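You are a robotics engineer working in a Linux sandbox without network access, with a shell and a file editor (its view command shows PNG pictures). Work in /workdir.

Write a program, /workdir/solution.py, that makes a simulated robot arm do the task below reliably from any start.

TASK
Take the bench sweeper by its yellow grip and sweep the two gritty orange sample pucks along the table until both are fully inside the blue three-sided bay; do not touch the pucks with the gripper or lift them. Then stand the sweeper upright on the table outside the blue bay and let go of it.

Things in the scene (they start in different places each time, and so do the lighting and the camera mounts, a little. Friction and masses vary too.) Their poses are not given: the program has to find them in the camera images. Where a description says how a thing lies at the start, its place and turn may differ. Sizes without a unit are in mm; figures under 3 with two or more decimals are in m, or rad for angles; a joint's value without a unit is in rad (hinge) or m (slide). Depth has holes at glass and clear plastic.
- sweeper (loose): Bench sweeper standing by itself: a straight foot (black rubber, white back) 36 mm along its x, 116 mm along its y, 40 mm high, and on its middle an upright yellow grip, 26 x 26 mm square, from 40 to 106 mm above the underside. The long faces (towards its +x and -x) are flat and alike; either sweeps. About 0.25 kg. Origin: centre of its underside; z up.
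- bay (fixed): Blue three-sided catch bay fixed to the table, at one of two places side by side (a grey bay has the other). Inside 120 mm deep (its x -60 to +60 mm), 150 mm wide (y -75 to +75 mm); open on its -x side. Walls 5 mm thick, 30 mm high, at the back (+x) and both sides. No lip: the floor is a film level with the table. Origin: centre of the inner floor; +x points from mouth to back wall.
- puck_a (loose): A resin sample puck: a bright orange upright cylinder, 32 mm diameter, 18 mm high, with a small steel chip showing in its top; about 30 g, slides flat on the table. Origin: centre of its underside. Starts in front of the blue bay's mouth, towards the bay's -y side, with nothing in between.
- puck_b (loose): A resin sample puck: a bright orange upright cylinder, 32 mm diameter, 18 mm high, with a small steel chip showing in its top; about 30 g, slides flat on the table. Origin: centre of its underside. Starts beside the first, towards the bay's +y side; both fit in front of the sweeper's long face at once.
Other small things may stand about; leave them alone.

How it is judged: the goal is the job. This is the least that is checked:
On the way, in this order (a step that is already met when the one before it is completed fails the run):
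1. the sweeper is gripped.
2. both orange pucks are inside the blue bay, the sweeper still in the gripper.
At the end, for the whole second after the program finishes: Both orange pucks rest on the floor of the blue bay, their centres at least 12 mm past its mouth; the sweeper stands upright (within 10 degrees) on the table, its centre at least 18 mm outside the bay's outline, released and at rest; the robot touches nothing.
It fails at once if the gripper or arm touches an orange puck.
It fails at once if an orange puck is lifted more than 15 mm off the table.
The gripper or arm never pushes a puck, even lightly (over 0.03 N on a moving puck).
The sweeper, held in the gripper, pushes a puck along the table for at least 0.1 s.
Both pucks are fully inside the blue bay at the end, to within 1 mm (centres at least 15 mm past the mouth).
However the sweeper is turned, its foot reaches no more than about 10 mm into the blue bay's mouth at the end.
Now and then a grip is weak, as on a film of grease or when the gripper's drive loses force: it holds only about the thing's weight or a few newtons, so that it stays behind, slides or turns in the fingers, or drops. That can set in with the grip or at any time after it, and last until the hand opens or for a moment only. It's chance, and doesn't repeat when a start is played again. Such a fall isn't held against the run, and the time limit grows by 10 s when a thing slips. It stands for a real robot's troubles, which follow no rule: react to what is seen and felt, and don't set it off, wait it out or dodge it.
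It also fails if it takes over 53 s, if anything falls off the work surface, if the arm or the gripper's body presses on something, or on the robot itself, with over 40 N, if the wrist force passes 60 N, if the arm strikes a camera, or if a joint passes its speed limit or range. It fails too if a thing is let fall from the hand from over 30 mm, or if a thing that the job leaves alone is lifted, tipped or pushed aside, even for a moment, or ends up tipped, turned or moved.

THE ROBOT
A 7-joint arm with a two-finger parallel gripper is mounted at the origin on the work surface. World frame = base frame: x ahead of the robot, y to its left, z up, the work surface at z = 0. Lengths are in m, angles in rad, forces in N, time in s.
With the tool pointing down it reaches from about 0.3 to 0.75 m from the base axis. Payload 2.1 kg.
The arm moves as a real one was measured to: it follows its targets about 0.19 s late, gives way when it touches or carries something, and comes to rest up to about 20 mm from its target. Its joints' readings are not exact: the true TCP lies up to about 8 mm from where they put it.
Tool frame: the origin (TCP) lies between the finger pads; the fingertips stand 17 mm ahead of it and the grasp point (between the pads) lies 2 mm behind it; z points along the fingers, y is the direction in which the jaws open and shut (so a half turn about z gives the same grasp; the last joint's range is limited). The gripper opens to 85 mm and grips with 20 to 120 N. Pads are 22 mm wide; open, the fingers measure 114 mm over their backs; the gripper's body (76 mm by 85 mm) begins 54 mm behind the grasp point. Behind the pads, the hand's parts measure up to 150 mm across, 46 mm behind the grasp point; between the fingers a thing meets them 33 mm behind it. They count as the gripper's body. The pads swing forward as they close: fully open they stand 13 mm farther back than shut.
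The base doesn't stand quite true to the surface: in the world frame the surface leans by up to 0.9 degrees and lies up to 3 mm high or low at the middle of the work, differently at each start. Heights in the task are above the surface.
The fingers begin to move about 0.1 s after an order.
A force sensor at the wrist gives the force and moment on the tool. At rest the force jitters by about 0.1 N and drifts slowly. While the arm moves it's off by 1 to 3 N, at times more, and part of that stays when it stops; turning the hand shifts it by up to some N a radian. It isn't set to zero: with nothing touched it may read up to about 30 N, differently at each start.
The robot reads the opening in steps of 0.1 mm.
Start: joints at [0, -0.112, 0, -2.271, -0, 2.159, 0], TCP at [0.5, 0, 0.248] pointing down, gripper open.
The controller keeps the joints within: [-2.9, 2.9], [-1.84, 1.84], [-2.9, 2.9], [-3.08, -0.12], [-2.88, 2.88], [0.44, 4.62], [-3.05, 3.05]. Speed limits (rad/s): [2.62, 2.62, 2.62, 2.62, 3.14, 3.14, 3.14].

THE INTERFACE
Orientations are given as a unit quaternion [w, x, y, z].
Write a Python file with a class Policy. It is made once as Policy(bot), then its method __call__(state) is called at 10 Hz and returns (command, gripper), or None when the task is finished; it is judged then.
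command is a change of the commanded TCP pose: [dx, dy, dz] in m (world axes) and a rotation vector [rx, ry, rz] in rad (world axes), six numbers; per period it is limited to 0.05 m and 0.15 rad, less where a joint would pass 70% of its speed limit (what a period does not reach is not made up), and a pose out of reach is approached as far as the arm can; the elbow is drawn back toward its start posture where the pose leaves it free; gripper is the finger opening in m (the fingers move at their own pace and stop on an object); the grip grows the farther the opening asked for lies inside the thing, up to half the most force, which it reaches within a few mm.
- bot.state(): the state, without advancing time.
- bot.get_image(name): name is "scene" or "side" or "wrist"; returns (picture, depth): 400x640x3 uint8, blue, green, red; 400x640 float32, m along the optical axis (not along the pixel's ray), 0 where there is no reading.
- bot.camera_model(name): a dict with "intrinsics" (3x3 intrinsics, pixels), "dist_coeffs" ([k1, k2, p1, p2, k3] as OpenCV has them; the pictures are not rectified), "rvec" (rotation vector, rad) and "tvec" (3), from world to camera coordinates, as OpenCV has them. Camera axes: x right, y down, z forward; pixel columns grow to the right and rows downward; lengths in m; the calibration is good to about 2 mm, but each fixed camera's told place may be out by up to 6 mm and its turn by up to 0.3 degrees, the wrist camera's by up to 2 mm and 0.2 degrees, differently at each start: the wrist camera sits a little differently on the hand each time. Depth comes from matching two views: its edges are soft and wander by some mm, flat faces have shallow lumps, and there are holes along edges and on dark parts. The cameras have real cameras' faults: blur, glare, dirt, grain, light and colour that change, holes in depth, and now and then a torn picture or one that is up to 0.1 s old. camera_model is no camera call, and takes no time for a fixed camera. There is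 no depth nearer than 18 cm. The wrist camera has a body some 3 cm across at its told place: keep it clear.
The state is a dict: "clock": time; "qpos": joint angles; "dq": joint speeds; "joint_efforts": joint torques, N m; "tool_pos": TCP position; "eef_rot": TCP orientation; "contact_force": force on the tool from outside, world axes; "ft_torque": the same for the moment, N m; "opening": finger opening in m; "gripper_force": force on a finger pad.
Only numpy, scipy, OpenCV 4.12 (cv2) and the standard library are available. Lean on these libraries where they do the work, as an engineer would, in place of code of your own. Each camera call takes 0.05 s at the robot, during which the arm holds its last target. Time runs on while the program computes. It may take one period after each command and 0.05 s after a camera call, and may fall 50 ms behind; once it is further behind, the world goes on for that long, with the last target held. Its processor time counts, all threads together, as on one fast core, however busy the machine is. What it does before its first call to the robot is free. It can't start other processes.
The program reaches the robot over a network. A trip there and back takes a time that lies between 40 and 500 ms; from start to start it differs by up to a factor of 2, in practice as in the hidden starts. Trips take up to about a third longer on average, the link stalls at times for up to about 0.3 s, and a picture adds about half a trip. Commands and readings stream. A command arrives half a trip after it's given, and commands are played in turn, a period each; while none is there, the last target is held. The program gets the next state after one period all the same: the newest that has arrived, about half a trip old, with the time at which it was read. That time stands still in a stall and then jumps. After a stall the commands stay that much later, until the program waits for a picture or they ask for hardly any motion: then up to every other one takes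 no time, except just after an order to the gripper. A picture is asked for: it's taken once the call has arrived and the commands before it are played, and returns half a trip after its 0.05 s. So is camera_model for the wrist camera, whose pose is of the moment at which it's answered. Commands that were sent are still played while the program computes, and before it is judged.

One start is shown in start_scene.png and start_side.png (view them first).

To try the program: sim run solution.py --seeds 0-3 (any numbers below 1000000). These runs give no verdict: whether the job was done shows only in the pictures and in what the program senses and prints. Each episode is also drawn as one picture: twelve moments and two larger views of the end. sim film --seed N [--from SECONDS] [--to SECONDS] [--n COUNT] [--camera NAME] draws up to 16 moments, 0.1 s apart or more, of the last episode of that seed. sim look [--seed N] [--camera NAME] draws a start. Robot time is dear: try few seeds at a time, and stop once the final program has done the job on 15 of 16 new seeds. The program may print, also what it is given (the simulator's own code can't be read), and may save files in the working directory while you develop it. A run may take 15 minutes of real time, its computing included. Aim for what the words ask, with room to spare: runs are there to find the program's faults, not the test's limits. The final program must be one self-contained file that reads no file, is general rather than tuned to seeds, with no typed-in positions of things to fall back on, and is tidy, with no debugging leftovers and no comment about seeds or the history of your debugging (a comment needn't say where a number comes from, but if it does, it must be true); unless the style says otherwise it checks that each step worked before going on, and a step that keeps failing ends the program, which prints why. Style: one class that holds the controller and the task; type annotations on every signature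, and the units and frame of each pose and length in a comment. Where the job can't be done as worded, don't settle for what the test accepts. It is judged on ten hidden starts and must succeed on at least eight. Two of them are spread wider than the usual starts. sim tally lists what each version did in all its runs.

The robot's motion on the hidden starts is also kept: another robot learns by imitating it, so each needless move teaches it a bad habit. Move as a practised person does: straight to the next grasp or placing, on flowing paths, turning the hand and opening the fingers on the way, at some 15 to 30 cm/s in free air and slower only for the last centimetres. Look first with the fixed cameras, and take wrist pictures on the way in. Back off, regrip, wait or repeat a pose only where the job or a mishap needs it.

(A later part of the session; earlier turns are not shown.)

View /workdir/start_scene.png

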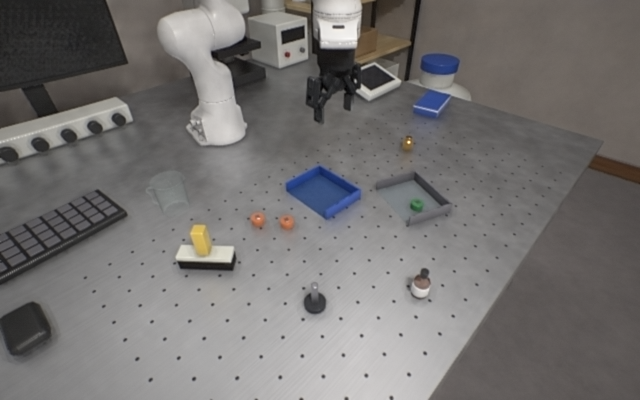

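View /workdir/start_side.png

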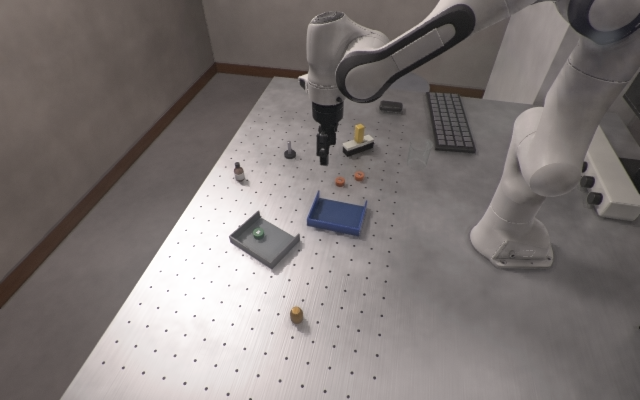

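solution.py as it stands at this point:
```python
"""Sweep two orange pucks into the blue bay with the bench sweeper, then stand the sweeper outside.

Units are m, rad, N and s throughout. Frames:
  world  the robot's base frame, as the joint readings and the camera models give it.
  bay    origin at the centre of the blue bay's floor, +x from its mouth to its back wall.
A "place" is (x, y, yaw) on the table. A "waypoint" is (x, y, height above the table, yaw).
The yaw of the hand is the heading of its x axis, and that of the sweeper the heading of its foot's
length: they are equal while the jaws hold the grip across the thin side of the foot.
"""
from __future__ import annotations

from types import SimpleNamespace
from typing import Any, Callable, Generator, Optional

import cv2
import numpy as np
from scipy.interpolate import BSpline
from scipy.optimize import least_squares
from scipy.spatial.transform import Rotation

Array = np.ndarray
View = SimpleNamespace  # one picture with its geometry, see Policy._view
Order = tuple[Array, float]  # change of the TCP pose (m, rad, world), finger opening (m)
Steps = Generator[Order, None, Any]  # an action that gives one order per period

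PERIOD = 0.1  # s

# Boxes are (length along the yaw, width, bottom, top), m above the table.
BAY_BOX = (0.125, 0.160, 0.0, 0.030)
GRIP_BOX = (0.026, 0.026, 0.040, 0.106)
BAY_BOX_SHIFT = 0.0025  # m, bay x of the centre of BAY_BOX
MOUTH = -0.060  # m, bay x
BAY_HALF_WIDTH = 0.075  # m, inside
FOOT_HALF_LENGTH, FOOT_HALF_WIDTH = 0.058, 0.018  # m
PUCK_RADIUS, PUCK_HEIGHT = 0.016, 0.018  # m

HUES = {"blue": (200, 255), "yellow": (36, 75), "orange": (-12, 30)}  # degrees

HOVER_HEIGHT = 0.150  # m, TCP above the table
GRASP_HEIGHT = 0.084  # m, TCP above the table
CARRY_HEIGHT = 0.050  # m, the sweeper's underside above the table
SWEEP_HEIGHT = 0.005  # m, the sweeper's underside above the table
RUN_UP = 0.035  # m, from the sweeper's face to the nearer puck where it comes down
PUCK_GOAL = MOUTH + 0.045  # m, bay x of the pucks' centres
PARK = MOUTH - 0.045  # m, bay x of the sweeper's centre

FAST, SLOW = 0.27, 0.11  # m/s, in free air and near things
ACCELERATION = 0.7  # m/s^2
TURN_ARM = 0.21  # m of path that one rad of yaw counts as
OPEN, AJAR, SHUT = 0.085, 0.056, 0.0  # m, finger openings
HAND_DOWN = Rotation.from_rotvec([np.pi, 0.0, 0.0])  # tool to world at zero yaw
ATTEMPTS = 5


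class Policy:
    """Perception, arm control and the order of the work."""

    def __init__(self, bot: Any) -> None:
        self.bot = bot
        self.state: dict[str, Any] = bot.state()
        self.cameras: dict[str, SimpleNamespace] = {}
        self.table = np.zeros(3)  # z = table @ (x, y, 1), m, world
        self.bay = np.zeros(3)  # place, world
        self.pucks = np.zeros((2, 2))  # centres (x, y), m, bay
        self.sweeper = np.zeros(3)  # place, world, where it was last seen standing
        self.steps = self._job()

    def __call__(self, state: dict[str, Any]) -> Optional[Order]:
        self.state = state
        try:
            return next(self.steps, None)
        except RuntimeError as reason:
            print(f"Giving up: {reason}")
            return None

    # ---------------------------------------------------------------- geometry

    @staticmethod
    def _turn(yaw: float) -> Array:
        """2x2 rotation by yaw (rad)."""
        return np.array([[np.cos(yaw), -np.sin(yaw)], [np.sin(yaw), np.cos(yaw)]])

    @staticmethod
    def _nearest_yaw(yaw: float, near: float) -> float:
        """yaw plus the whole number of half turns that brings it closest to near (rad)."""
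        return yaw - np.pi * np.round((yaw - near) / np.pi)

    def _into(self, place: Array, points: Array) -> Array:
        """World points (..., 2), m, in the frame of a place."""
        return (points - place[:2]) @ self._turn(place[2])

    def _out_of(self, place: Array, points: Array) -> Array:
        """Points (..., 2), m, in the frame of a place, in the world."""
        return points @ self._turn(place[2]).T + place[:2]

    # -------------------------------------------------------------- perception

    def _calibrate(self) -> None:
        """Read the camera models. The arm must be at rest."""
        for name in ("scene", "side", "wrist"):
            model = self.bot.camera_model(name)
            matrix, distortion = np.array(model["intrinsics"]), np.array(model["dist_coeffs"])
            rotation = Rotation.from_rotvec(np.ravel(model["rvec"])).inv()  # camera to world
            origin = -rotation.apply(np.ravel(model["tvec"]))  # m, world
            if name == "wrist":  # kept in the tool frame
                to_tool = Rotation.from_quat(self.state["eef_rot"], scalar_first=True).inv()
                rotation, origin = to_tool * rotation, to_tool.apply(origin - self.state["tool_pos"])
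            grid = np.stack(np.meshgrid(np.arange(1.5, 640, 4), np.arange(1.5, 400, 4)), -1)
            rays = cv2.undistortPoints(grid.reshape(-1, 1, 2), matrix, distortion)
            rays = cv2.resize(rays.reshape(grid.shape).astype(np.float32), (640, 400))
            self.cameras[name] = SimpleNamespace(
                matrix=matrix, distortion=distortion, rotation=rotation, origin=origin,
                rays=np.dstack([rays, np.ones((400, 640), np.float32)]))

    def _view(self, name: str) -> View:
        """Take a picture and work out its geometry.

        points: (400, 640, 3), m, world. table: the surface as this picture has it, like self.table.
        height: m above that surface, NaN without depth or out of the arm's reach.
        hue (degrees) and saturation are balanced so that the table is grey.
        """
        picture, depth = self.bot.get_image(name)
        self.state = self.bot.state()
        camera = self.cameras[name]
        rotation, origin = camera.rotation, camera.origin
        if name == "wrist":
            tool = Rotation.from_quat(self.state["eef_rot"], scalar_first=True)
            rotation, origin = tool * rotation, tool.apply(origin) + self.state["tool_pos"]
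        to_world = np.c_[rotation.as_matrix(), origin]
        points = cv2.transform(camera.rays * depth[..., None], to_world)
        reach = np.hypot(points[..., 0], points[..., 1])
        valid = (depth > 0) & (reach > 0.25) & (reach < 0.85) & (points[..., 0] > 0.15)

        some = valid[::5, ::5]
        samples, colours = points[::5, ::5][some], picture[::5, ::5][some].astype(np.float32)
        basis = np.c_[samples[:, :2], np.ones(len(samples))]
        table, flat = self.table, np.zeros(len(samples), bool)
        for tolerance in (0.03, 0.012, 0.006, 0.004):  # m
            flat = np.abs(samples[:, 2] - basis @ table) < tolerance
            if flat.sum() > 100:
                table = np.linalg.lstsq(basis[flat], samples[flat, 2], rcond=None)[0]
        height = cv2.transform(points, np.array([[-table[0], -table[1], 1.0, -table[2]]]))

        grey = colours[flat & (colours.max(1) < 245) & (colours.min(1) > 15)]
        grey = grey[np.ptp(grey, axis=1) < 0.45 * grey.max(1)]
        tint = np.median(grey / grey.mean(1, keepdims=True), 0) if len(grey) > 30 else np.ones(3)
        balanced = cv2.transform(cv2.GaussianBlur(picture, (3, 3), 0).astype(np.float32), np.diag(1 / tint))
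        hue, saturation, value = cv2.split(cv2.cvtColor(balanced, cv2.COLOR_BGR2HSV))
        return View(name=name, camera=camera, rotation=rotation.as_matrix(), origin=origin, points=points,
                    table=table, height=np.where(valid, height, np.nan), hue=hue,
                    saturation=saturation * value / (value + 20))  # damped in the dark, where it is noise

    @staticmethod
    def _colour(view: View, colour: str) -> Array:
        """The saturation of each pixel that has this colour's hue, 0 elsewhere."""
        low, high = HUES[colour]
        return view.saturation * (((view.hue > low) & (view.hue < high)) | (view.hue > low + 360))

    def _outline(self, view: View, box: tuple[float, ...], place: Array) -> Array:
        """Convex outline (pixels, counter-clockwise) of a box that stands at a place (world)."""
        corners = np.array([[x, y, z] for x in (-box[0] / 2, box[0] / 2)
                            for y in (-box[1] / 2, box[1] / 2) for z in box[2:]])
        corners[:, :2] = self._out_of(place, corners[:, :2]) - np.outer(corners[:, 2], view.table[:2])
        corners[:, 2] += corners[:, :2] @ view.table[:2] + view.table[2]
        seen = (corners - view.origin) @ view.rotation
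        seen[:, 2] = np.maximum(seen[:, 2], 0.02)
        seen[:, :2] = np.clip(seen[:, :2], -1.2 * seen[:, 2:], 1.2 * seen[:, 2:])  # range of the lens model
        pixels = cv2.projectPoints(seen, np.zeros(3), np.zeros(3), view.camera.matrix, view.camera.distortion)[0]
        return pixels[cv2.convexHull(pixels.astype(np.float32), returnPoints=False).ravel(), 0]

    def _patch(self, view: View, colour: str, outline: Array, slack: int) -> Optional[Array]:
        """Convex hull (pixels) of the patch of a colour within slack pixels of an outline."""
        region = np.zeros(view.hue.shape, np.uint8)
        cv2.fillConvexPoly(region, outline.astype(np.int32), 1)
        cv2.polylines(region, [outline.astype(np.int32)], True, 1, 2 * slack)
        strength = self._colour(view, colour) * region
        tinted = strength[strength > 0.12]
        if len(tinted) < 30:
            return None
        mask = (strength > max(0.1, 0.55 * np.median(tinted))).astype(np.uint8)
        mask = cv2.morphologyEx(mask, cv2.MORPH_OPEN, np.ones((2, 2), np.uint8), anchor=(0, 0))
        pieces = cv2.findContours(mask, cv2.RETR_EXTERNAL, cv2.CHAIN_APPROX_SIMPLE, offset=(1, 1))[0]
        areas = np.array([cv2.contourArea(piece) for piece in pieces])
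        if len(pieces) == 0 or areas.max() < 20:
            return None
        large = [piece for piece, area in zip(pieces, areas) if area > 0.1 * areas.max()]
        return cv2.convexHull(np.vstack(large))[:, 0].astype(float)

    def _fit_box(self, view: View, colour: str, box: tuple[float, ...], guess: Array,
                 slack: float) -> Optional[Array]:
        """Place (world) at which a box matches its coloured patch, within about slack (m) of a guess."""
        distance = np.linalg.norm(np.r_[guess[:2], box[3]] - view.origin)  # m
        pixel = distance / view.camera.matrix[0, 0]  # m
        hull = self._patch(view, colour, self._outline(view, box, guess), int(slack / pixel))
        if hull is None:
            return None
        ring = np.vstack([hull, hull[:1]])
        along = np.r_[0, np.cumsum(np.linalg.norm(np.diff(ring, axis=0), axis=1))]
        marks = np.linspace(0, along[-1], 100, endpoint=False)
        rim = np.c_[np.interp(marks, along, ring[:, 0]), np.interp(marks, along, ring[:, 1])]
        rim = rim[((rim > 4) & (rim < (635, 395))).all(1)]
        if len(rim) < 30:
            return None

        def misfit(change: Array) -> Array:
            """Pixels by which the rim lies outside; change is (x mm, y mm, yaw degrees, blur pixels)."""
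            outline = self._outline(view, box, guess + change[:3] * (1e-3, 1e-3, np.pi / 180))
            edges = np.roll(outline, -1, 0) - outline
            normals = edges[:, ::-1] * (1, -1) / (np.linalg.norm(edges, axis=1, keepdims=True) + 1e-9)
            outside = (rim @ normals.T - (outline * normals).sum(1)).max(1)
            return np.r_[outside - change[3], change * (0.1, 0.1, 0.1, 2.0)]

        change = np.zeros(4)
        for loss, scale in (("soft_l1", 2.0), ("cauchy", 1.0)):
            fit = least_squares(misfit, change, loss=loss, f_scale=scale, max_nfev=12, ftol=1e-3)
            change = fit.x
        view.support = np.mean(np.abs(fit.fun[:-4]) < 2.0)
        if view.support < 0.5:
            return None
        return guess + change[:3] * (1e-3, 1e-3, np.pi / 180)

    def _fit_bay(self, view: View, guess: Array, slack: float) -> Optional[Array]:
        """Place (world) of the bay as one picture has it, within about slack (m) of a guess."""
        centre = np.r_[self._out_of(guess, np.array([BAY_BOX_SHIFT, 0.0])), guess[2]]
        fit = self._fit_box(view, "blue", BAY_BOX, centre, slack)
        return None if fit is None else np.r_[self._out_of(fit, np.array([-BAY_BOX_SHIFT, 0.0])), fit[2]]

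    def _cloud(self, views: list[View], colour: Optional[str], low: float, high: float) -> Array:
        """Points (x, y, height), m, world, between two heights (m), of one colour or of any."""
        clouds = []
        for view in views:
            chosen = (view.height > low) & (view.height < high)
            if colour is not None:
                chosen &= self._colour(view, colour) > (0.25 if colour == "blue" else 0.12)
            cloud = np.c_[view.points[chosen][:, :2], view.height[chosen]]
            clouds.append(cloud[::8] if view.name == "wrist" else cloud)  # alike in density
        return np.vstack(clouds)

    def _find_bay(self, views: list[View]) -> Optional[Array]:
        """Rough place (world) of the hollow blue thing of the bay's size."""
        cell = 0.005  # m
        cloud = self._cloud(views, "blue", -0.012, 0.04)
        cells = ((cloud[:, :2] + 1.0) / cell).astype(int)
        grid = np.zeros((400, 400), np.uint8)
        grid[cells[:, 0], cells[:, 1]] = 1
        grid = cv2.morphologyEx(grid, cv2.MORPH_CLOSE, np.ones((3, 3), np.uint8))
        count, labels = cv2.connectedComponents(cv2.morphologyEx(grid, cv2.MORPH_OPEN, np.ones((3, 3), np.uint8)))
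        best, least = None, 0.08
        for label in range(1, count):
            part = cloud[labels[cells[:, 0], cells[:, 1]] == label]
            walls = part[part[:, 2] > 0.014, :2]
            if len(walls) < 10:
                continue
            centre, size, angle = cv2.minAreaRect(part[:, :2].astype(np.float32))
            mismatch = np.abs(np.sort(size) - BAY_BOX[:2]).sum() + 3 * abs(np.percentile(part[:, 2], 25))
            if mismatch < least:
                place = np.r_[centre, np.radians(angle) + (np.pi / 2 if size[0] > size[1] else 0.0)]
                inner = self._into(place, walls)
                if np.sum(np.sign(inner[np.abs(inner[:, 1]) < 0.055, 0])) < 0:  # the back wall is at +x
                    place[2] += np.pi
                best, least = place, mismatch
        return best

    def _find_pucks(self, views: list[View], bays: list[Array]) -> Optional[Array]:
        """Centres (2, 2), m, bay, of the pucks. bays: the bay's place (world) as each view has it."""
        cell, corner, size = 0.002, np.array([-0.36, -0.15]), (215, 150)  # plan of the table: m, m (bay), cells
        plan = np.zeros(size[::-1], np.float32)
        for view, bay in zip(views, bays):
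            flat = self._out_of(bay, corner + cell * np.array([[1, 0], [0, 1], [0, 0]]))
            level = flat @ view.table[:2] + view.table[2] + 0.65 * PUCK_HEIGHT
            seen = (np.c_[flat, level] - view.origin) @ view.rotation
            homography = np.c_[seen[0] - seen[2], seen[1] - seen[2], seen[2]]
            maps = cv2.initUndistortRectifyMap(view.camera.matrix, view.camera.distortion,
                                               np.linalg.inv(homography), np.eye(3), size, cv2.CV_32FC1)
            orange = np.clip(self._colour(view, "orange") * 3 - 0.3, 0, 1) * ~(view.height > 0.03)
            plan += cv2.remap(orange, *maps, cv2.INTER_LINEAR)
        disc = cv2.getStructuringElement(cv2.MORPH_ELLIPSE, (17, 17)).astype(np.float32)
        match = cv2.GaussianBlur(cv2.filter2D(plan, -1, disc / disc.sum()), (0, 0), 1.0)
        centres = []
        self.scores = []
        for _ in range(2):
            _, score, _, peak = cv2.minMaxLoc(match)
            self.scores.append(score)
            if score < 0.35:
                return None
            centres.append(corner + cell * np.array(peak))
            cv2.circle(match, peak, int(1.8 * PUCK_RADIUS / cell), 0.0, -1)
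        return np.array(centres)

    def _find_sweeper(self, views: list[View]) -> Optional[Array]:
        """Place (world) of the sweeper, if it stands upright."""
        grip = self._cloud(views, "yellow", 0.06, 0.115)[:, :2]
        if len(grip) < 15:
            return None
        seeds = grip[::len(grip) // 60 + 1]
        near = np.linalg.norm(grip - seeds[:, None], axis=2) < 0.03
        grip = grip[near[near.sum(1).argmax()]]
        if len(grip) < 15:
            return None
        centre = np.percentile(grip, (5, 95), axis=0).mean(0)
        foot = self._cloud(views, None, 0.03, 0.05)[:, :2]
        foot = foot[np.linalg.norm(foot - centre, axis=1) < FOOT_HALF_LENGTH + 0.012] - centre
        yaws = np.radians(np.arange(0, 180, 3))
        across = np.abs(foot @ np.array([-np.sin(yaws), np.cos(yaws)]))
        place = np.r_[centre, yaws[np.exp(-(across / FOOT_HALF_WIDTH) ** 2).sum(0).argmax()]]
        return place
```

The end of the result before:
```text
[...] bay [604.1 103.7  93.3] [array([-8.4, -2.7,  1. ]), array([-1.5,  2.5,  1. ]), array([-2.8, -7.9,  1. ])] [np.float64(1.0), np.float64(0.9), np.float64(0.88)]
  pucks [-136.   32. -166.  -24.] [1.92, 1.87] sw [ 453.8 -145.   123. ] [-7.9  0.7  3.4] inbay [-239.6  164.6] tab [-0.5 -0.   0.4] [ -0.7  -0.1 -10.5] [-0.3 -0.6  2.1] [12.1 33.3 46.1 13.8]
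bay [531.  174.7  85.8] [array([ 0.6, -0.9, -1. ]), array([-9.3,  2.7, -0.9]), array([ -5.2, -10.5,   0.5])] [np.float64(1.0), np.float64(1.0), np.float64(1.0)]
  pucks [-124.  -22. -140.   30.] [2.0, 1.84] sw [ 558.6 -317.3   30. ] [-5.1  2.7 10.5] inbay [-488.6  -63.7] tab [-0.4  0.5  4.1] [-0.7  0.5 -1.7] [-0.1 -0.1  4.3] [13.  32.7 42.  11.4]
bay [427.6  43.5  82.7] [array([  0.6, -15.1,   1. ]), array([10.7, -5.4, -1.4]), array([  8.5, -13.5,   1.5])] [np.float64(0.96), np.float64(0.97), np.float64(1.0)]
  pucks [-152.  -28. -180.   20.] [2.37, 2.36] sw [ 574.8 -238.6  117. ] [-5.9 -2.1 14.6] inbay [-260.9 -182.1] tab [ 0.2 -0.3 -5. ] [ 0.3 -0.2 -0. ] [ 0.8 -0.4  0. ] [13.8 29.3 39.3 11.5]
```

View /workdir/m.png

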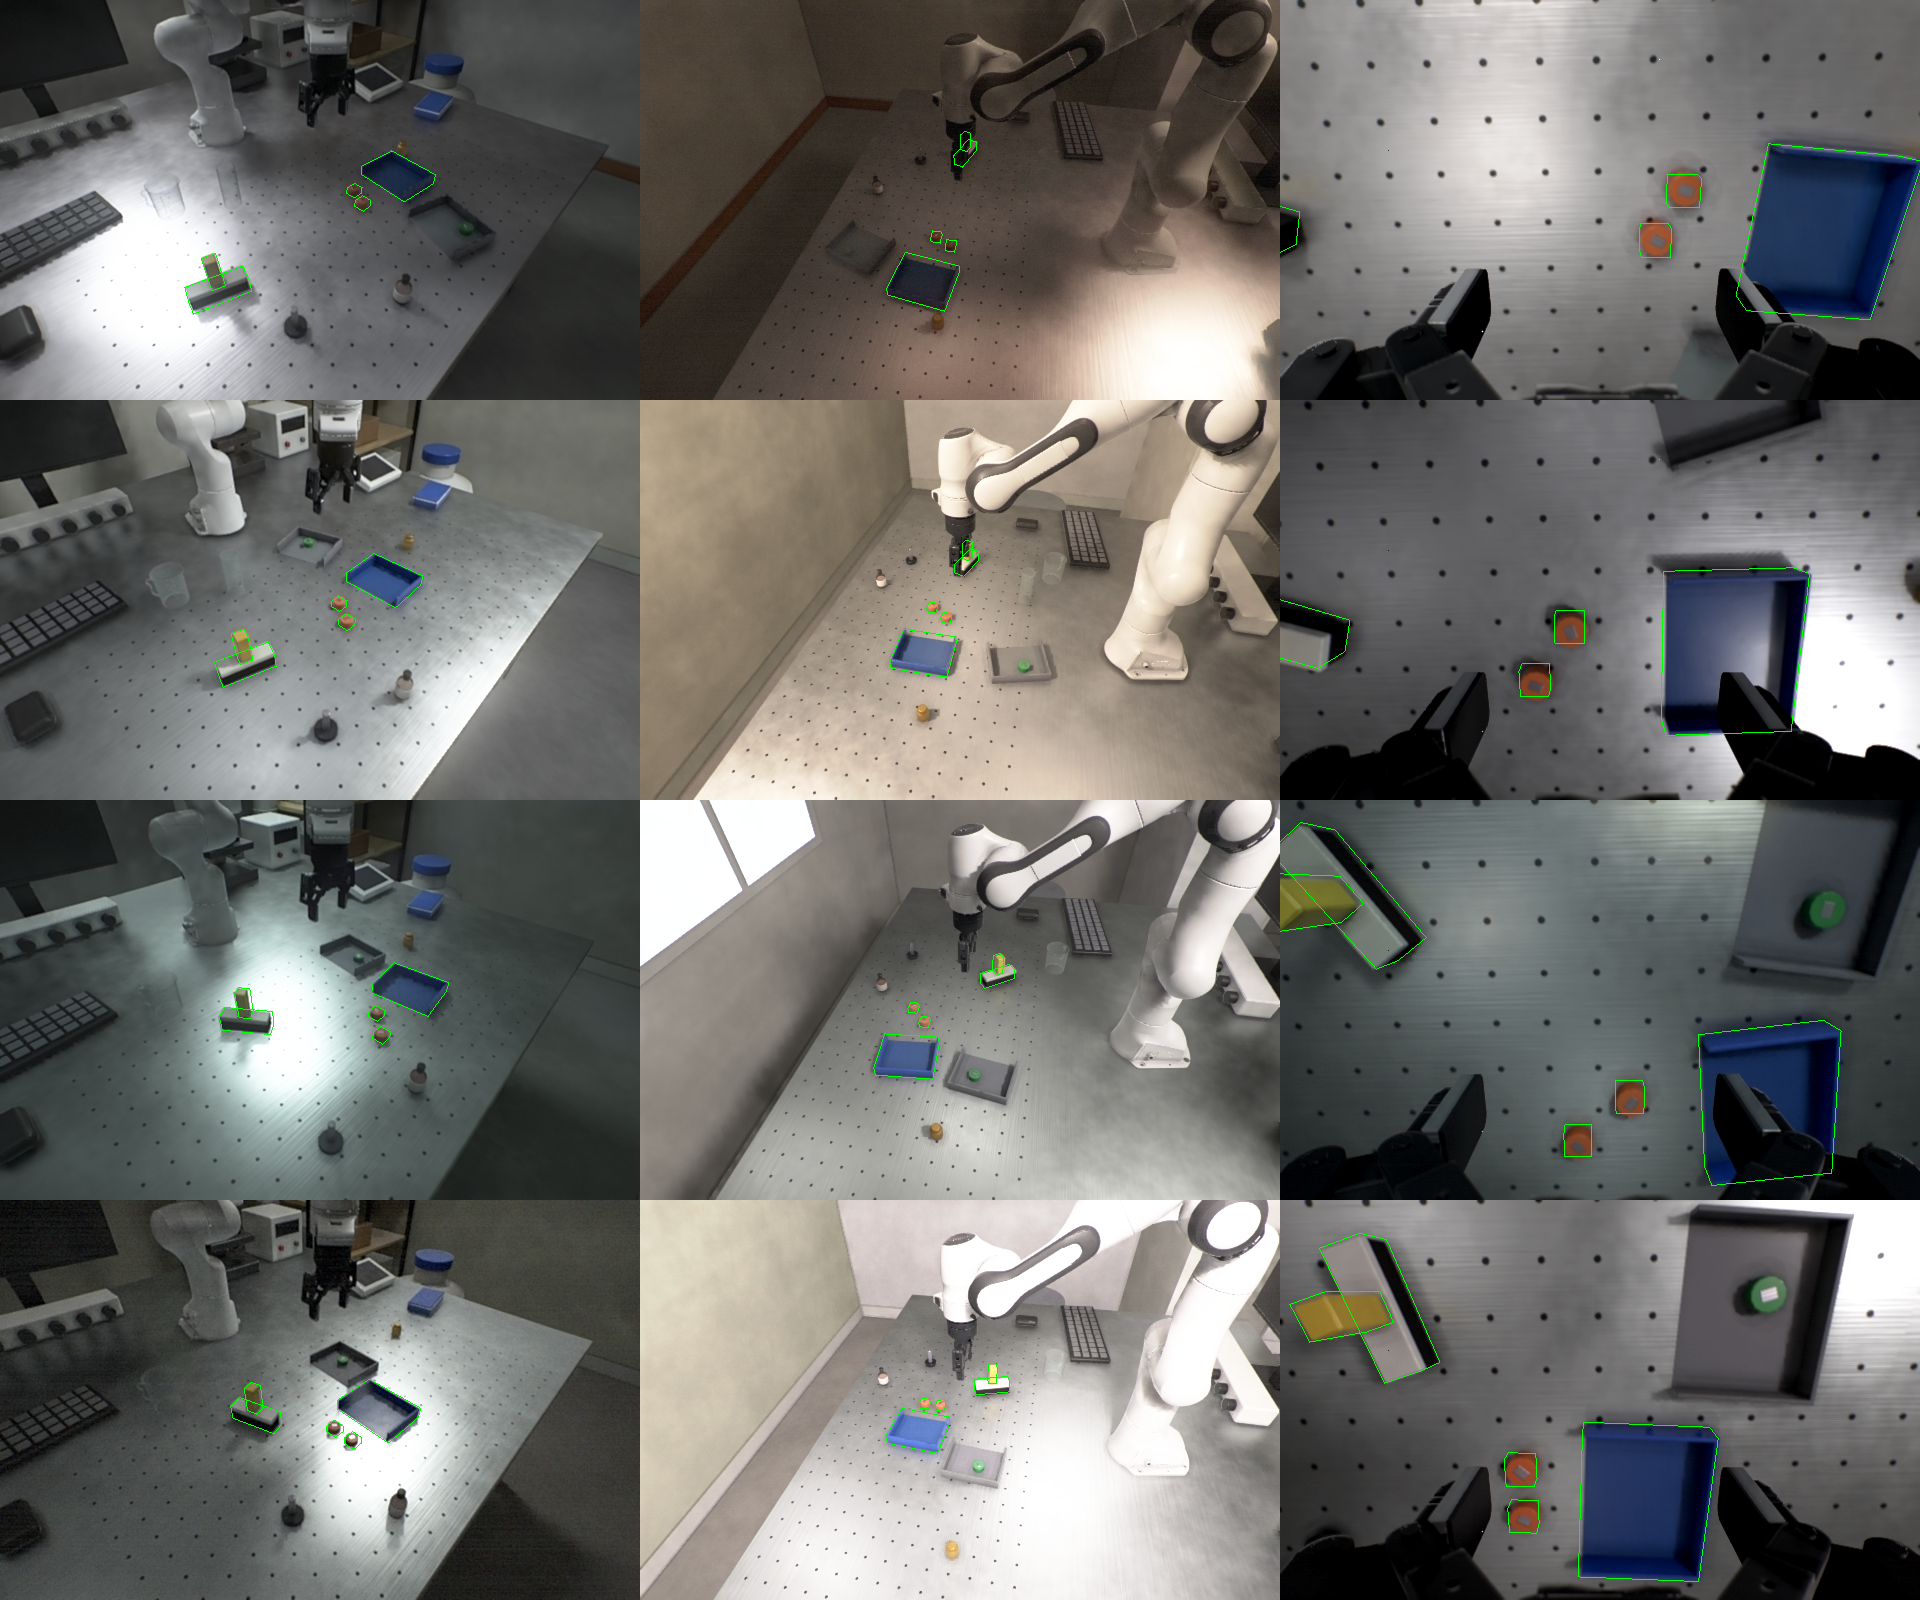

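```bash
cd /workdir; python3 - <<'E'
s=open('solution.py').read()
s=s.replace("        self.scores = []\n","").replace("            self.scores.append(score)\n","")
s=s.replace("""        view.support = np.mean(np.abs(fit.fun[:-4]) < 2.0)
        if view.support < 0.5:""","""        if np.mean(np.abs(fit.fun[:-4]) < 2.0) < 0.5:""")
s=s.replace("""        place = np.r_[centre, yaws[np.exp(-(across / FOOT_HALF_WIDTH) ** 2).sum(0).argmax()]]
        return place
""","""        return np.r_[centre, yaws[np.exp(-(across / FOOT_HALF_WIDTH) ** 2).sum(0).argmax()]]
""")
s=s.replace("foot = self._cloud(views, None, 0.03, 0.05)","foot = self._cloud(views, None, 0.033, 0.05)")
s=s.replace("""        self.steps = self._job()
""","""        self.hold = np.zeros(3)  # the held sweeper's underside from the TCP, m, along hand x, y and up
        self.held_outline = np.zeros((0, 2))  # pixels, the grip in the wrist picture when it was taken
        self.held_opening = 0.0  # m
        self.held_force = 0.0  # N, on a pad

        # Arm poses are (x, y, z, tilt about x, tilt about y, yaw) of the TCP, m and rad, world.
        self.goal = self._pose(0.0)  # where the arm should be
        self.sent = self.goal.copy()  # where it is told to be
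        self.offset = np.zeros(6)  # by how much it falls short of what it is told
        self.expected = [np.r_[self.state["clock"], self.goal]]  # (s, pose) of an arm that only lags
        self.observed_at = self.state["clock"]  # s
        self.trip = 0.0  # s, over the network and back
        self.fingers = OPEN  # m, the opening asked for
        self.steps = self._job()
""")
s=s.replace("""            model = self.bot.camera_model(name)
""","""            asked = self.bot.state()["clock"]
            model = self.bot.camera_model(name)
""").replace("""# kept in the tool frame
""","""# kept in the tool frame
                self.trip = float(np.clip(self.bot.state()["clock"] - asked, 0.04, 0.5))
""")
s+='''
    def _survey(self) -> list[View]:
        """Find the table, the bay, the pucks and the sweeper from the start pose."""
        for _ in range(3):
            views = [self._view(name) for name in ("scene", "side", "wrist")]
            rough = self._find_bay(views)
            fits = [] if rough is None else [self._fit_bay(view, rough, 0.025) for view in views]
            found = [fit for fit in fits if fit is not None]
            if not found:
                missing = "the blue bay"
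                continue
            middle = np.median(found, axis=0)
            bays = [middle if fit is None else fit for fit in fits]
            pucks, sweeper = self._find_pucks(views, bays), self._find_sweeper(views)
            if pucks is None or sweeper is None:
                missing = "two orange pucks" if pucks is None else "the sweeper"
                continue
            # The wrist camera shares the errors of the joint readings, so it is the one to steer by.
            self.table = views[2].table
            self.bay = bays[2] if np.abs(bays[2] - middle).max() < 0.03 else middle
            self.bay_in = {view.name: bay for view, bay in zip(views[:2], bays)}
            self.pucks, self.sweeper = pucks, sweeper
            return views
        raise RuntimeError(f"cannot see {missing}")

    def _see_pucks(self, views: list[View]) -> bool:
        """Update the pucks' centres; False if they are not both seen."""
        pucks = self._find_pucks(views, [self.bay_in.get(view.name, self.bay) for view in views])
        if pucks is not None:
            self.pucks = pucks
        return pucks is not None

    def _pucks_outside(self) -> Array:
        """Centres (n, 2), m, bay, of the pucks that are not well inside the bay."""
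        inside = (self.pucks[:, 0] > MOUTH + PUCK_RADIUS + 0.008) & (np.abs(self.pucks[:, 1]) < BAY_HALF_WIDTH)
        return self.pucks[~inside]

    def _grip_in_hand(self, view: View) -> Optional[Array]:
        """Outline (pixels) of the yellow grip between the fingers in a wrist picture."""
        return self._patch(view, "yellow", np.array([[160, 100], [480, 100], [480, 399], [160, 399]]), 1)

    def _shift_in_hand(self, view: View) -> float:
        """Pixels by which the grip's outline has moved in the wrist picture since it was taken."""
        outline = self._grip_in_hand(view)
        if outline is None:
            return np.inf
        angles = np.arange(8) * np.pi / 4
        directions = np.array([np.cos(angles), np.sin(angles)])
        return np.abs((outline @ directions).max(0) - (self.held_outline @ directions).max(0)).max()

    # ------------------------------------------------------------- arm control

    def _pose(self, near: float) -> Array:
        """The arm's pose as last read, its yaw within a half turn of near (rad)."""
        turn = Rotation.from_quat(self.state["eef_rot"], scalar_first=True) * HAND_DOWN.inv()
        yaw, about_y, about_x = turn.as_euler("zyx")
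        return np.r_[self.state["tool_pos"], about_x, about_y, near + (yaw - near + np.pi) % (2 * np.pi) - np.pi]

    def _observe(self) -> None:
        """Learn the offset that friction and load cause. Along the path it cannot be told from delay."""
        if self.state["clock"] <= self.observed_at:
            return
        self.observed_at = self.state["clock"]
        history = np.array(self.expected[-20:])
        moment = self.observed_at - self.trip - 0.15  # s
        before, now, after = np.array([np.interp(moment + np.array([-0.15, 0.0, 0.15]), history[:, 0], column)
                                       for column in history[:, 1:].T]).T
        scale = np.array([1, 1, 1, 0.1, 0.1, 0.1])  # m per unit
        error = (now - self._pose(now[5]) - self.offset) * scale
        travel = (after - before) * scale
        error -= travel * (travel @ error) / (travel @ travel + 0.004 ** 2)
        limit = np.array([0.02, 0.02, 0.02, 0.04, 0.04, 0.04])
        self.offset = np.clip(self.offset + 0.3 * np.clip(error, -0.006, 0.006) / scale, -limit, limit)

    def _order(self, waypoint: Optional[Array] = None, free: bool = True) -> Order:
        """One period's order towards a waypoint (TCP, world), or the last. free: nothing is touched."""
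        if waypoint is not None:
            x, y, height, yaw = waypoint
            self.goal = np.array([x, y, height + self.table @ (x, y, 1.0), 0.0, 0.0, yaw])
        if free:
            self._observe()
        step = self.goal + self.offset - self.sent
        step /= max(1.0, np.linalg.norm(step[:3]) / 0.049, np.linalg.norm(step[3:]) / 0.148)
        old, new = (Rotation.from_euler("zyx", pose[:2:-1]) for pose in (self.sent, self.sent + step))
        self.sent = self.sent + step
        last = self.expected[-1]
        clock = max(last[0] + PERIOD, self.state["clock"])
        self.expected.append(np.r_[clock, self.sent + (last[1:] - self.sent) * 0.5 ** ((clock - last[0]) / PERIOD)])
        return np.r_[step[:3], (new * old.inv()).as_rotvec()], self.fingers

    def _waypoint(self, pose: Array) -> Array:
        """The waypoint (TCP, world) of an arm pose."""
        return np.r_[pose[:2], pose[2] - self.table @ (*pose[:2], 1.0), pose[5]]

    @staticmethod
    def _path(corners: list[Array], speeds: list[float], first: float = 0.0, last: float = 0.0) -> Array:
        """Waypoints, one per period, on a curve from the first corner to the last that rounds the others.

        speeds: m/s near each corner. first, last: m/s at the curve's ends.
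        """
        degree = min(2, len(corners) - 1)
        spans = len(corners) - degree
        knots = np.r_[np.zeros(degree), np.arange(spans + 1), np.full(degree, spans)]
        curve = BSpline(knots, np.c_[np.array(corners), speeds], degree)(np.linspace(0, spans, 40 * spans))
        lengths = np.linalg.norm(np.diff(curve[:, :4], axis=0) * (1, 1, 1, TURN_ARM), axis=1) + 1e-9
        gained = 2 * ACCELERATION * np.r_[0, np.cumsum(lengths)]
        squared = np.r_[first, curve[1:-1, 4], last] ** 2
        squared = np.minimum.accumulate(squared - gained) + gained
        squared = np.minimum.accumulate((squared + gained)[::-1])[::-1] - gained
        speed = np.sqrt(np.maximum(squared, 1e-12))
        times = np.r_[0, np.cumsum(2 * lengths / (speed[1:] + speed[:-1]))]
        ticks = np.linspace(0, times[-1], int(np.ceil(times[-1] / PERIOD)) + 1)[1:]
        return np.column_stack([np.interp(ticks, times, column) for column in curve[:, :4].T])

    def _wait(self, done: Callable[[], bool], timeout: float, free: bool = True) -> Steps:
        """Hold the goal until done() or for timeout (s) and a network trip; returns done()."""
        for _ in range(round((timeout + self.trip) / PERIOD)):
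            if done():
                return True
            yield self._order(free=free)
        return done()

    def _within(self, distance: float) -> bool:
        """Whether the TCP is within a distance (m) of its goal."""
        return np.linalg.norm(self.state["tool_pos"] - self.goal[:3]) < distance

    def _brake(self) -> None:
        """Bring the goal, which runs ahead of the arm, back to it."""
        here = self._pose(self.goal[5])
        self.goal = here + 0.3 * (self.goal - here)

    # ---------------------------------------------------------------- the task

    def _hand_for(self, waypoint: Array) -> Array:
        """The TCP's waypoint (world) that puts the held sweeper's underside at a waypoint (bay)."""
        yaw = waypoint[3] + self.bay[2]
        centre = self._out_of(self.bay, waypoint[:2]) - self._turn(yaw) @ self.hold[:2]
        return np.r_[centre, waypoint[2] - self.hold[2], yaw]

    def _sweeper_at(self, pose: Array) -> Array:
        """The waypoint (bay) of the held sweeper's underside at an arm pose."""
        x, y, height, yaw = self._waypoint(pose)
        centre = self._into(self.bay, self._out_of(np.array([x, y, yaw]), self.hold[:2]))
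        return np.r_[centre, height + self.hold[2], yaw - self.bay[2]]

    def _pick_up(self) -> Steps:
        """Come down on the sweeper and grip it. Returns what went wrong, or None."""
        start = self._waypoint(self.goal)
        sweeping = self._nearest_yaw(self.bay[2] + np.pi / 2, 0.0)
        yaw = self._nearest_yaw(self.sweeper[2], (start[3] + sweeping) / 2)
        hover = np.r_[self.sweeper[:2], HOVER_HEIGHT, yaw]
        above = np.r_[self.sweeper[:2], max(HOVER_HEIGHT, start[2] - 0.03), yaw]
        for waypoint in self._path([start, above, hover], [FAST] * 3, last=SLOW):
            yield self._order(waypoint)
        yield from self._wait(lambda: np.linalg.norm(self.state["tool_pos"][:2] - hover[:2]) < 0.02, 1.0)

        for _ in range(3):
            view = self._view("wrist")
            seen = self._find_sweeper([view])
            place = self._fit_box(view, "yellow", GRIP_BOX, self.sweeper if seen is None else seen, 0.02)
            if place is not None:
                break
        else:
            return "the wrist camera does not find the grip"
        self.sweeper = place
        grasp = np.r_[place[:2], GRASP_HEIGHT, self._nearest_yaw(place[2], yaw)]
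        above = np.r_[grasp[:2], HOVER_HEIGHT - 0.005, grasp[3]]
        self.fingers = AJAR
        rest = self.state["contact_force"]
        for waypoint in self._path([hover, above, grasp], [0.15, 0.15, SLOW], first=SLOW):
            yield self._order(waypoint)
            if self.state["contact_force"][2] - rest[2] > 8:
                self._brake()
                return "the fingers met something on the way down"
        if not (yield from self._wait(lambda: self._within(0.012), 1.0)):
            return "the hand did not get down to the grip"

        self.fingers = SHUT
        yield from self._wait(lambda: self.state["opening"] < 0.034, 1.0)
        yield from self._wait(lambda: self.state["gripper_force"] > 15, 0.5, free=False)
        view = self._view("wrist")
        outline = self._grip_in_hand(view)
        if abs(self.state["opening"] - GRIP_BOX[1]) > 0.004 or outline is None:
            return "the fingers did not close on the grip"
        hand = self._waypoint(self._pose(grasp[3]))
        place = self._fit_box(view, "yellow", GRIP_BOX, hand[[0, 1, 3]], 0.015)
        along = 0.0 if place is None else self._into(hand[[0, 1, 3]], place[:2])[0]
        self.hold = np.array([along, 0.0, view.table @ (*hand[:2], 1.0) - self.state["tool_pos"][2]])
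        self.held_outline, self.held_opening = outline, self.state["opening"]
        self.held_force = self.state["gripper_force"]
        return None

    def _plan_sweep(self) -> Array:
        """Waypoints (bay) of the sweeper from where it stands, behind the pucks and into the bay."""
        pucks = self._pucks_outside()
        start = self._sweeper_at(self.goal)
        yaw = self._nearest_yaw(self.bay[2] + np.pi / 2, 0.0) - self.bay[2]
        reach = FOOT_HALF_WIDTH + PUCK_RADIUS  # m, from the sweeper's centre to a puck's that it pushes
        cover = FOOT_HALF_LENGTH - 0.020  # m, off centre, up to which a puck is safely before the face
        left, right = pucks[:, 1].max(), pucks[:, 1].min()
        y = np.clip(0.0, left - cover, right + cover) if left - right < 2 * cover else (left + right) / 2
        contact = pucks[:, 0].min() - reach
        stroke = [np.array([contact - RUN_UP, y, SWEEP_HEIGHT, yaw]),
                  np.array([contact, y, SWEEP_HEIGHT, yaw]),
                  np.array([max(contact + 0.005, MOUTH - 0.05), 0.0, SWEEP_HEIGHT, yaw]),
                  np.array([PUCK_GOAL - reach, 0.0, SWEEP_HEIGHT, yaw])]
        lifted = np.r_[start[:2], CARRY_HEIGHT + 0.01, start[3]]
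        behind = np.r_[stroke[0][:2], CARRY_HEIGHT - 0.01, yaw]
        for bow in (0.0, 0.02, 0.04, 0.07):  # m, so that the sweeper passes around the pucks, not over them
            via = (lifted + behind) / 2 - (bow, 0, 0, 0)
            path = self._path([start, lifted, via, behind, *stroke], [0.15, 0.2, FAST, 0.18] + [SLOW + 0.01] * 4)
            gaps = [np.abs(self._into(waypoint[[0, 1, 3]], self.pucks)) - (FOOT_HALF_LENGTH, FOOT_HALF_WIDTH)
                    for waypoint in path if waypoint[2] > PUCK_HEIGHT]
            if np.linalg.norm(np.maximum(gaps, 0), axis=2).min() > PUCK_RADIUS + 0.012:
                break
        return path

    def _carry(self, path: Array, looks: tuple[int, ...] = ()) -> Steps:
        """Move the held sweeper along waypoints (bay), with a wrist picture after those numbered in looks.

        Returns what went wrong, or None.
        """
        rest = self.state["contact_force"]
        for index, waypoint in enumerate(path):
            yield self._order(self._hand_for(waypoint))
            trouble = None
            if abs(self.state["opening"] - self.held_opening) > 0.003:
                trouble = "the sweeper moved in the fingers"
            elif self.state["gripper_force"] < 8:
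                trouble = "the grip went weak"
            elif np.linalg.norm(self.state["contact_force"] - rest) > 14:
                trouble = "the sweeper ran into something"
            elif index in looks:
                view = self._view("wrist")
                if self._shift_in_hand(view) > 12:
                    trouble = "the sweeper slid in the fingers"
            if trouble:
                self._brake()
                return trouble
        return None

    def _sweep(self) -> Steps:
        """Sweep the pucks into the bay. Returns what went wrong, or None."""
        path = self._plan_sweep()
        lifted = int(np.argmax(path[:, 2])) + 2
        down = int(np.flatnonzero(path[:, 2] > SWEEP_HEIGHT + 0.001)[-1]) + 3
        trouble = yield from self._carry(path, (lifted, down))
        if trouble:
            return trouble
        yield from self._wait(lambda: self._within(0.012), 0.5)
        views = [self._view("side"), self._view("wrist")]
        if not self._see_pucks(views):
            return "the pucks are not seen after the stroke"
        if self._shift_in_hand(views[1]) > 12:
            return "the sweeper slid in the fingers"
        return None

    def _draw_back(self) -> Steps:
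        """Draw the held sweeper straight out of the bay. Returns what went wrong, or None."""
        start = self._sweeper_at(self.goal)
        out = np.r_[min(PARK, start[0]), start[1], max(start[2], SWEEP_HEIGHT), start[3]]
        return (yield from self._carry(self._path([start, out], [0.15, 0.15])))

    def _put_down(self) -> Steps:
        """Lower the sweeper, if it is still in the fingers, until the table takes it."""
        if self.state["opening"] < GRIP_BOX[1] - 0.006:
            return
        start = self._waypoint(self.goal)
        rest = self.state["contact_force"][2]
        end = np.r_[start[:2], -self.hold[2] - 0.003, start[3]]
        for waypoint in self._path([start, end], [0.08, 0.04]):
            yield self._order(waypoint, free=False)
            if self.state["contact_force"][2] - rest > 4:
                self._brake()
                return
        yield from self._wait(lambda: self.state["contact_force"][2] - rest > 2
                              or self.state["tool_pos"][2] < self.goal[2] + 0.003, 0.6, free=False)

    def _let_go(self) -> Steps:
        """Open the fingers and lift them clear of the grip."""
        self.fingers = OPEN
        if not (yield from self._wait(lambda: self.state["opening"] > 0.036, 1.5, free=False)):
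            raise RuntimeError("the fingers do not open")
        start = self._waypoint(self.goal)
        for waypoint in self._path([start, np.r_[start[:2], max(start[2], HOVER_HEIGHT), start[3]]], [0.2, 0.2]):
            yield self._order(waypoint)
        yield from self._wait(lambda: self._within(0.012), 0.6)

    def _look_again(self) -> None:
        """Find the pucks and the standing sweeper anew, with the hand above it."""
        for _ in range(3):
            views = [self._view(name) for name in ("scene", "side", "wrist")]
            sweeper = self._find_sweeper(views)
            if self._see_pucks(views) and sweeper is not None:
                self.sweeper = sweeper
                return
        raise RuntimeError("the sweeper is not seen standing" if sweeper is None else "the pucks are not seen")

    def _parked(self) -> bool:
        """Whether the sweeper's foot stands wholly before the bay's mouth."""
        foot = np.array([[x, y] for x in (-1, 1) for y in (-1, 1)]) * (FOOT_HALF_LENGTH, FOOT_HALF_WIDTH)
        return self._into(self.bay, self._out_of(self.sweeper, foot))[:, 0].max() < MOUTH - 0.003

    def _job(self) -> Steps:
        """The whole task; after a mishap the sweeper is stood down, looked at and gripped anew."""
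        self._calibrate()
        self._survey()
        for _ in range(ATTEMPTS):
            trouble = yield from self._pick_up()
            if trouble is None:
                if len(self._pucks_outside()):
                    trouble = yield from self._sweep()
                trouble = trouble or (yield from self._draw_back())
                yield from self._put_down()
            yield from self._let_go()
            self._look_again()
            if not len(self._pucks_outside()) and self._parked():
                print("Both pucks are in the bay and the sweeper stands outside it.")
                return
            trouble = trouble or ("a puck is still outside" if self._parked() else "the sweeper is in the mouth")
            print(f"Not done: {trouble}.")
        raise RuntimeError(f"not done after {ATTEMPTS} attempts")
'''
open('solution.py','w').write(s)
E
cat > devtail.py <<'E'

import pickle as _pk, time as _t, os as _os
np.set_printoptions(precision=1,suppress=True,linewidth=220)
_Base=Policy
class _Bot:
    def __init__(s,b): s.b=b; s.pics=[]; s.models={}
    def state(s): return s.b.state()
    def camera_model(s,n): s.models[n]=s.b.camera_model(n); return s.models[n]
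    def get_image(s,n):
        r=s.b.get_image(n); s.pics.append((n,r,s.b.state())); return r
class Policy(_Base):
    def __init__(s,bot):
        super().__init__(_Bot(bot)); s.L=[]; s.id=f'{_t.time():.3f}'; s.st0=s.state; print('id',s.id)
    def P(s,*a): print(f"{s.state['clock']:.2f}",*a)
    def __call__(s,st):
        try: r=super().__call__(st)
        except Exception:
            import traceback; print(traceback.format_exc()); r=None
        st=s.state
        s.L.append(np.r_[st['clock'],s._waypoint(s.goal),s._waypoint(s._pose(s.goal[5])),s._pose(0)[3:5],s.offset,st['contact_force'],st['opening'],st['gripper_force'],s._sweeper_at(s._pose(s.goal[5])),st['ft_torque']])
        if r is None:
            s.P('end pucks',s.pucks.ravel()*1e3,'sweeper(bay)',s._into(s.bay,s.sweeper[:2])*1e3,round(np.degrees(s.sweeper[2]-s.bay[2])%180),'trip',round(s.trip,3))
            _pk.dump(dict(L=np.array(s.L),pics=s.bot.pics,models=s.bot.models,st0=s.st0),open(f'/workdir/data/r_{s.id}.pkl','wb'))
        return r
    def _survey(s):
        r=super()._survey(); s.P('bay',s.bay*[1e3,1e3,57.3],'pucks',s.pucks.ravel()*1e3,'sw',s.sweeper*[1e3,1e3,57.3]); return r
    def _fit_box(s,v,c,b,g,sl):
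        r=super()._fit_box(v,c,b,g,sl)
        if s.L: s.P('fit',c,g*[1e3,1e3,57.3],None if r is None else (r-g)*[1e3,1e3,57.3],'dtable',round((v.table-s.table)@(*s.state['tool_pos'][:2],1)*1e3,1))
        return r
    def _shift_in_hand(s,v):
        r=super()._shift_in_hand(v); s.P('shift',np.round(r,1),'dtable',round((v.table-s.table)@(*s.state['tool_pos'][:2],1)*1e3,1)); return r
    def _pick_up(s):
        r=yield from super()._pick_up(); s.P('picked',r,s.hold*1e3,s.state['opening'],round(s.state['gripper_force'],1)); return r
    def _sweep(s):
        r=yield from super()._sweep(); s.P('swept',r,s.pucks.ravel()*1e3); return r
    def _draw_back(s):
        r=yield from super()._draw_back(); s.P('back',r); return r
E
cat > lg.py <<'E'
import pickle,sys,glob,numpy as np,cv2
d=pickle.load(open(glob.glob(f'data/r_*{sys.argv[1]}*')[0],'rb'));L=d['L']
print('t | goal xyh yaw | err | tilt | offset | F | open gf | sweeper bay x y h')
a,b=(float(x) for x in sys.argv[2:4]) if len(sys.argv)>2 else (0,99)
for r in L:
  if a<=r[0]<=b:
    f=lambda v,k=1e3,p=0:' '.join(f'{x*k:5.{p}f}' for x in v)
    print(f'{r[0]:5.2f}|',f(r[1:5]),'|',f(r[5:9]-r[1:5]),'|',f(r[9:11]),'|',f(r[11:14]),'|',f(r[17:20]-L[0,17:20],1,1),'|',f(r[20:21],1e3,1),f(r[21:22],1),'|',f(r[22:25],1e3,1))
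W=[cv2.putText(p[1][0].copy(),f"{p[2]['clock']:.1f}",(5,25),0,.8,(0,255,0),2) for p in d['pics'] if p[0]=='wrist'][1:13]
while len(W)%3: W.append(W[0]*0)
cv2.imwrite('m.png',np.vstack([np.hstack(W[i:i+3]) for i in range(0,len(W),3)]))
E
cat solution.py devtail.py > dev.py; sim run dev.py --seeds 1-3
```

```text
seed 1: ran (11.84 s, 0.06 s of it while the program computed)
  peaks (forces smoothed over 0.04 s; joint_speed as a share of its limit): {'wrist_N': 12.48, 'joint_speed': 0.32}
  printed:
    id 1799213672.329
    0.38 bay [639.8 170.   96.8] pucks [-138.   24. -198.  -22.] sw [ 434.3 -211.6   33. ]
    1.95 fit yellow [ 427.4 -221.    39. ] [ 2.2  1.2 -0.7] dtable -10.4
    3.28 fit yellow [ 427.9 -218.5   38.4] [ 7.5  3.5 -2.9] dtable -1.0
    3.28 picked None [  8.    0.  -80.3] 0.02546 58.4
    4.20 shift 1.4 dtable 2.9
    5.62 shift 2.1 dtable 0.4
    7.56 shift 3.0 dtable 1.0
    7.56 swept None [-20.  24. -24. -22.]
    8.17 back None
    Both pucks are in the bay and the sweeper stands outside it.
    10.52 end pucks [-20. -24. -18.  24.] sweeper(bay) [-115.6    4.8] 86 trip 0.04
seed 2: ran (10.97 s, 0.06 s of it while the program computed)
  peaks (forces smoothed over 0.04 s; joint_speed as a share of its limit): {'wrist_N': 7.91, 'joint_speed': 0.26}
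  printed:
    id 1799213672.334
    0.36 bay [491.8  83.7  85.1] pucks [-148.  -24. -148.   24.] sw [ 561.7 -296.9    3. ]
    2.13 fit yellow [ 564.5 -304.4  177. ] [2.  0.1 1. ] dtable -11.3
    3.46 fit yellow [ 569.6 -303.4   -2.2] [-4.3  2.1  6.2] dtable -0.1
    3.46 picked None [ -4.4   0.  -79.7] 0.025326 63.1
    4.28 shift 1.4 dtable 2.9
    5.39 shift 1.0 dtable -1.4
    7.03 shift 1.0 dtable 0.2
    7.03 swept None [-22.  24. -22. -22.]
    7.62 back None
    Both pucks are in the bay and the sweeper stands outside it.
    9.66 end pucks [-22. -24. -22.  26.] sweeper(bay) [-109.1   -0.8] 92 trip 0.04
seed 3: ran (17.09 s, 0.06 s of it while the program computed)
  peaks (forces smoothed over 0.04 s; joint_speed as a share of its limit): {'wrist_N': 3.95, 'joint_speed': 0.38}
  printed:
    id 1799213672.433
    0.43 bay [581.4 125.3  91.7] pucks [-192.  -26. -154.   28.] sw [ 550.1 -312.    72. ]
    2.63 fit yellow [ 551.7 -320.4   78. ] [ 3.   2.5 -3.6] dtable -12.3
    3.98 fit yellow [ 557.8 -318.6   74.4] [ 2.9  1.1 -2.3] dtable -1.3
    3.98 picked None [  1.9   0.  -81. ] 0.025326 62.3
    4.78 swept the sweeper moved in the fingers [-192.  -26. -154.   28.]
    Not done: the sweeper moved in the fingers.
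    6.71 fit yellow [ 561.6 -323.8   72. ] [ 2.6  2.3 -1.1] dtable -0.4
    8.22 fit yellow [ 565.6 -322.    70.8] [ 3.7  3.  -4. ] dtable -1.2
    8.22 picked None [  4.1   0.  -86. ] 0.025326 59.3
    9.25 shift 2.0 dtable -2.3
    10.69 shift 5.0 dtable -4.4
    12.76 shift 4.0 dtable 0.6
    12.76 swept None [-20.  28. -26. -28.]
    13.36 back None
    Both pucks are in the bay and the sweeper stands outside it.
    15.77 end pucks [-20.  30. -24. -30.] sweeper(bay) [-111.8    3.6] 88 trip 0.04
seed 1 drawn, picture: /workdir/pics/film_16_1.png
seed 2 drawn, picture: /workdir/pics/film_16_2.png
seed 3 drawn, picture: /workdir/pics/film_16_3.png
3 run
```

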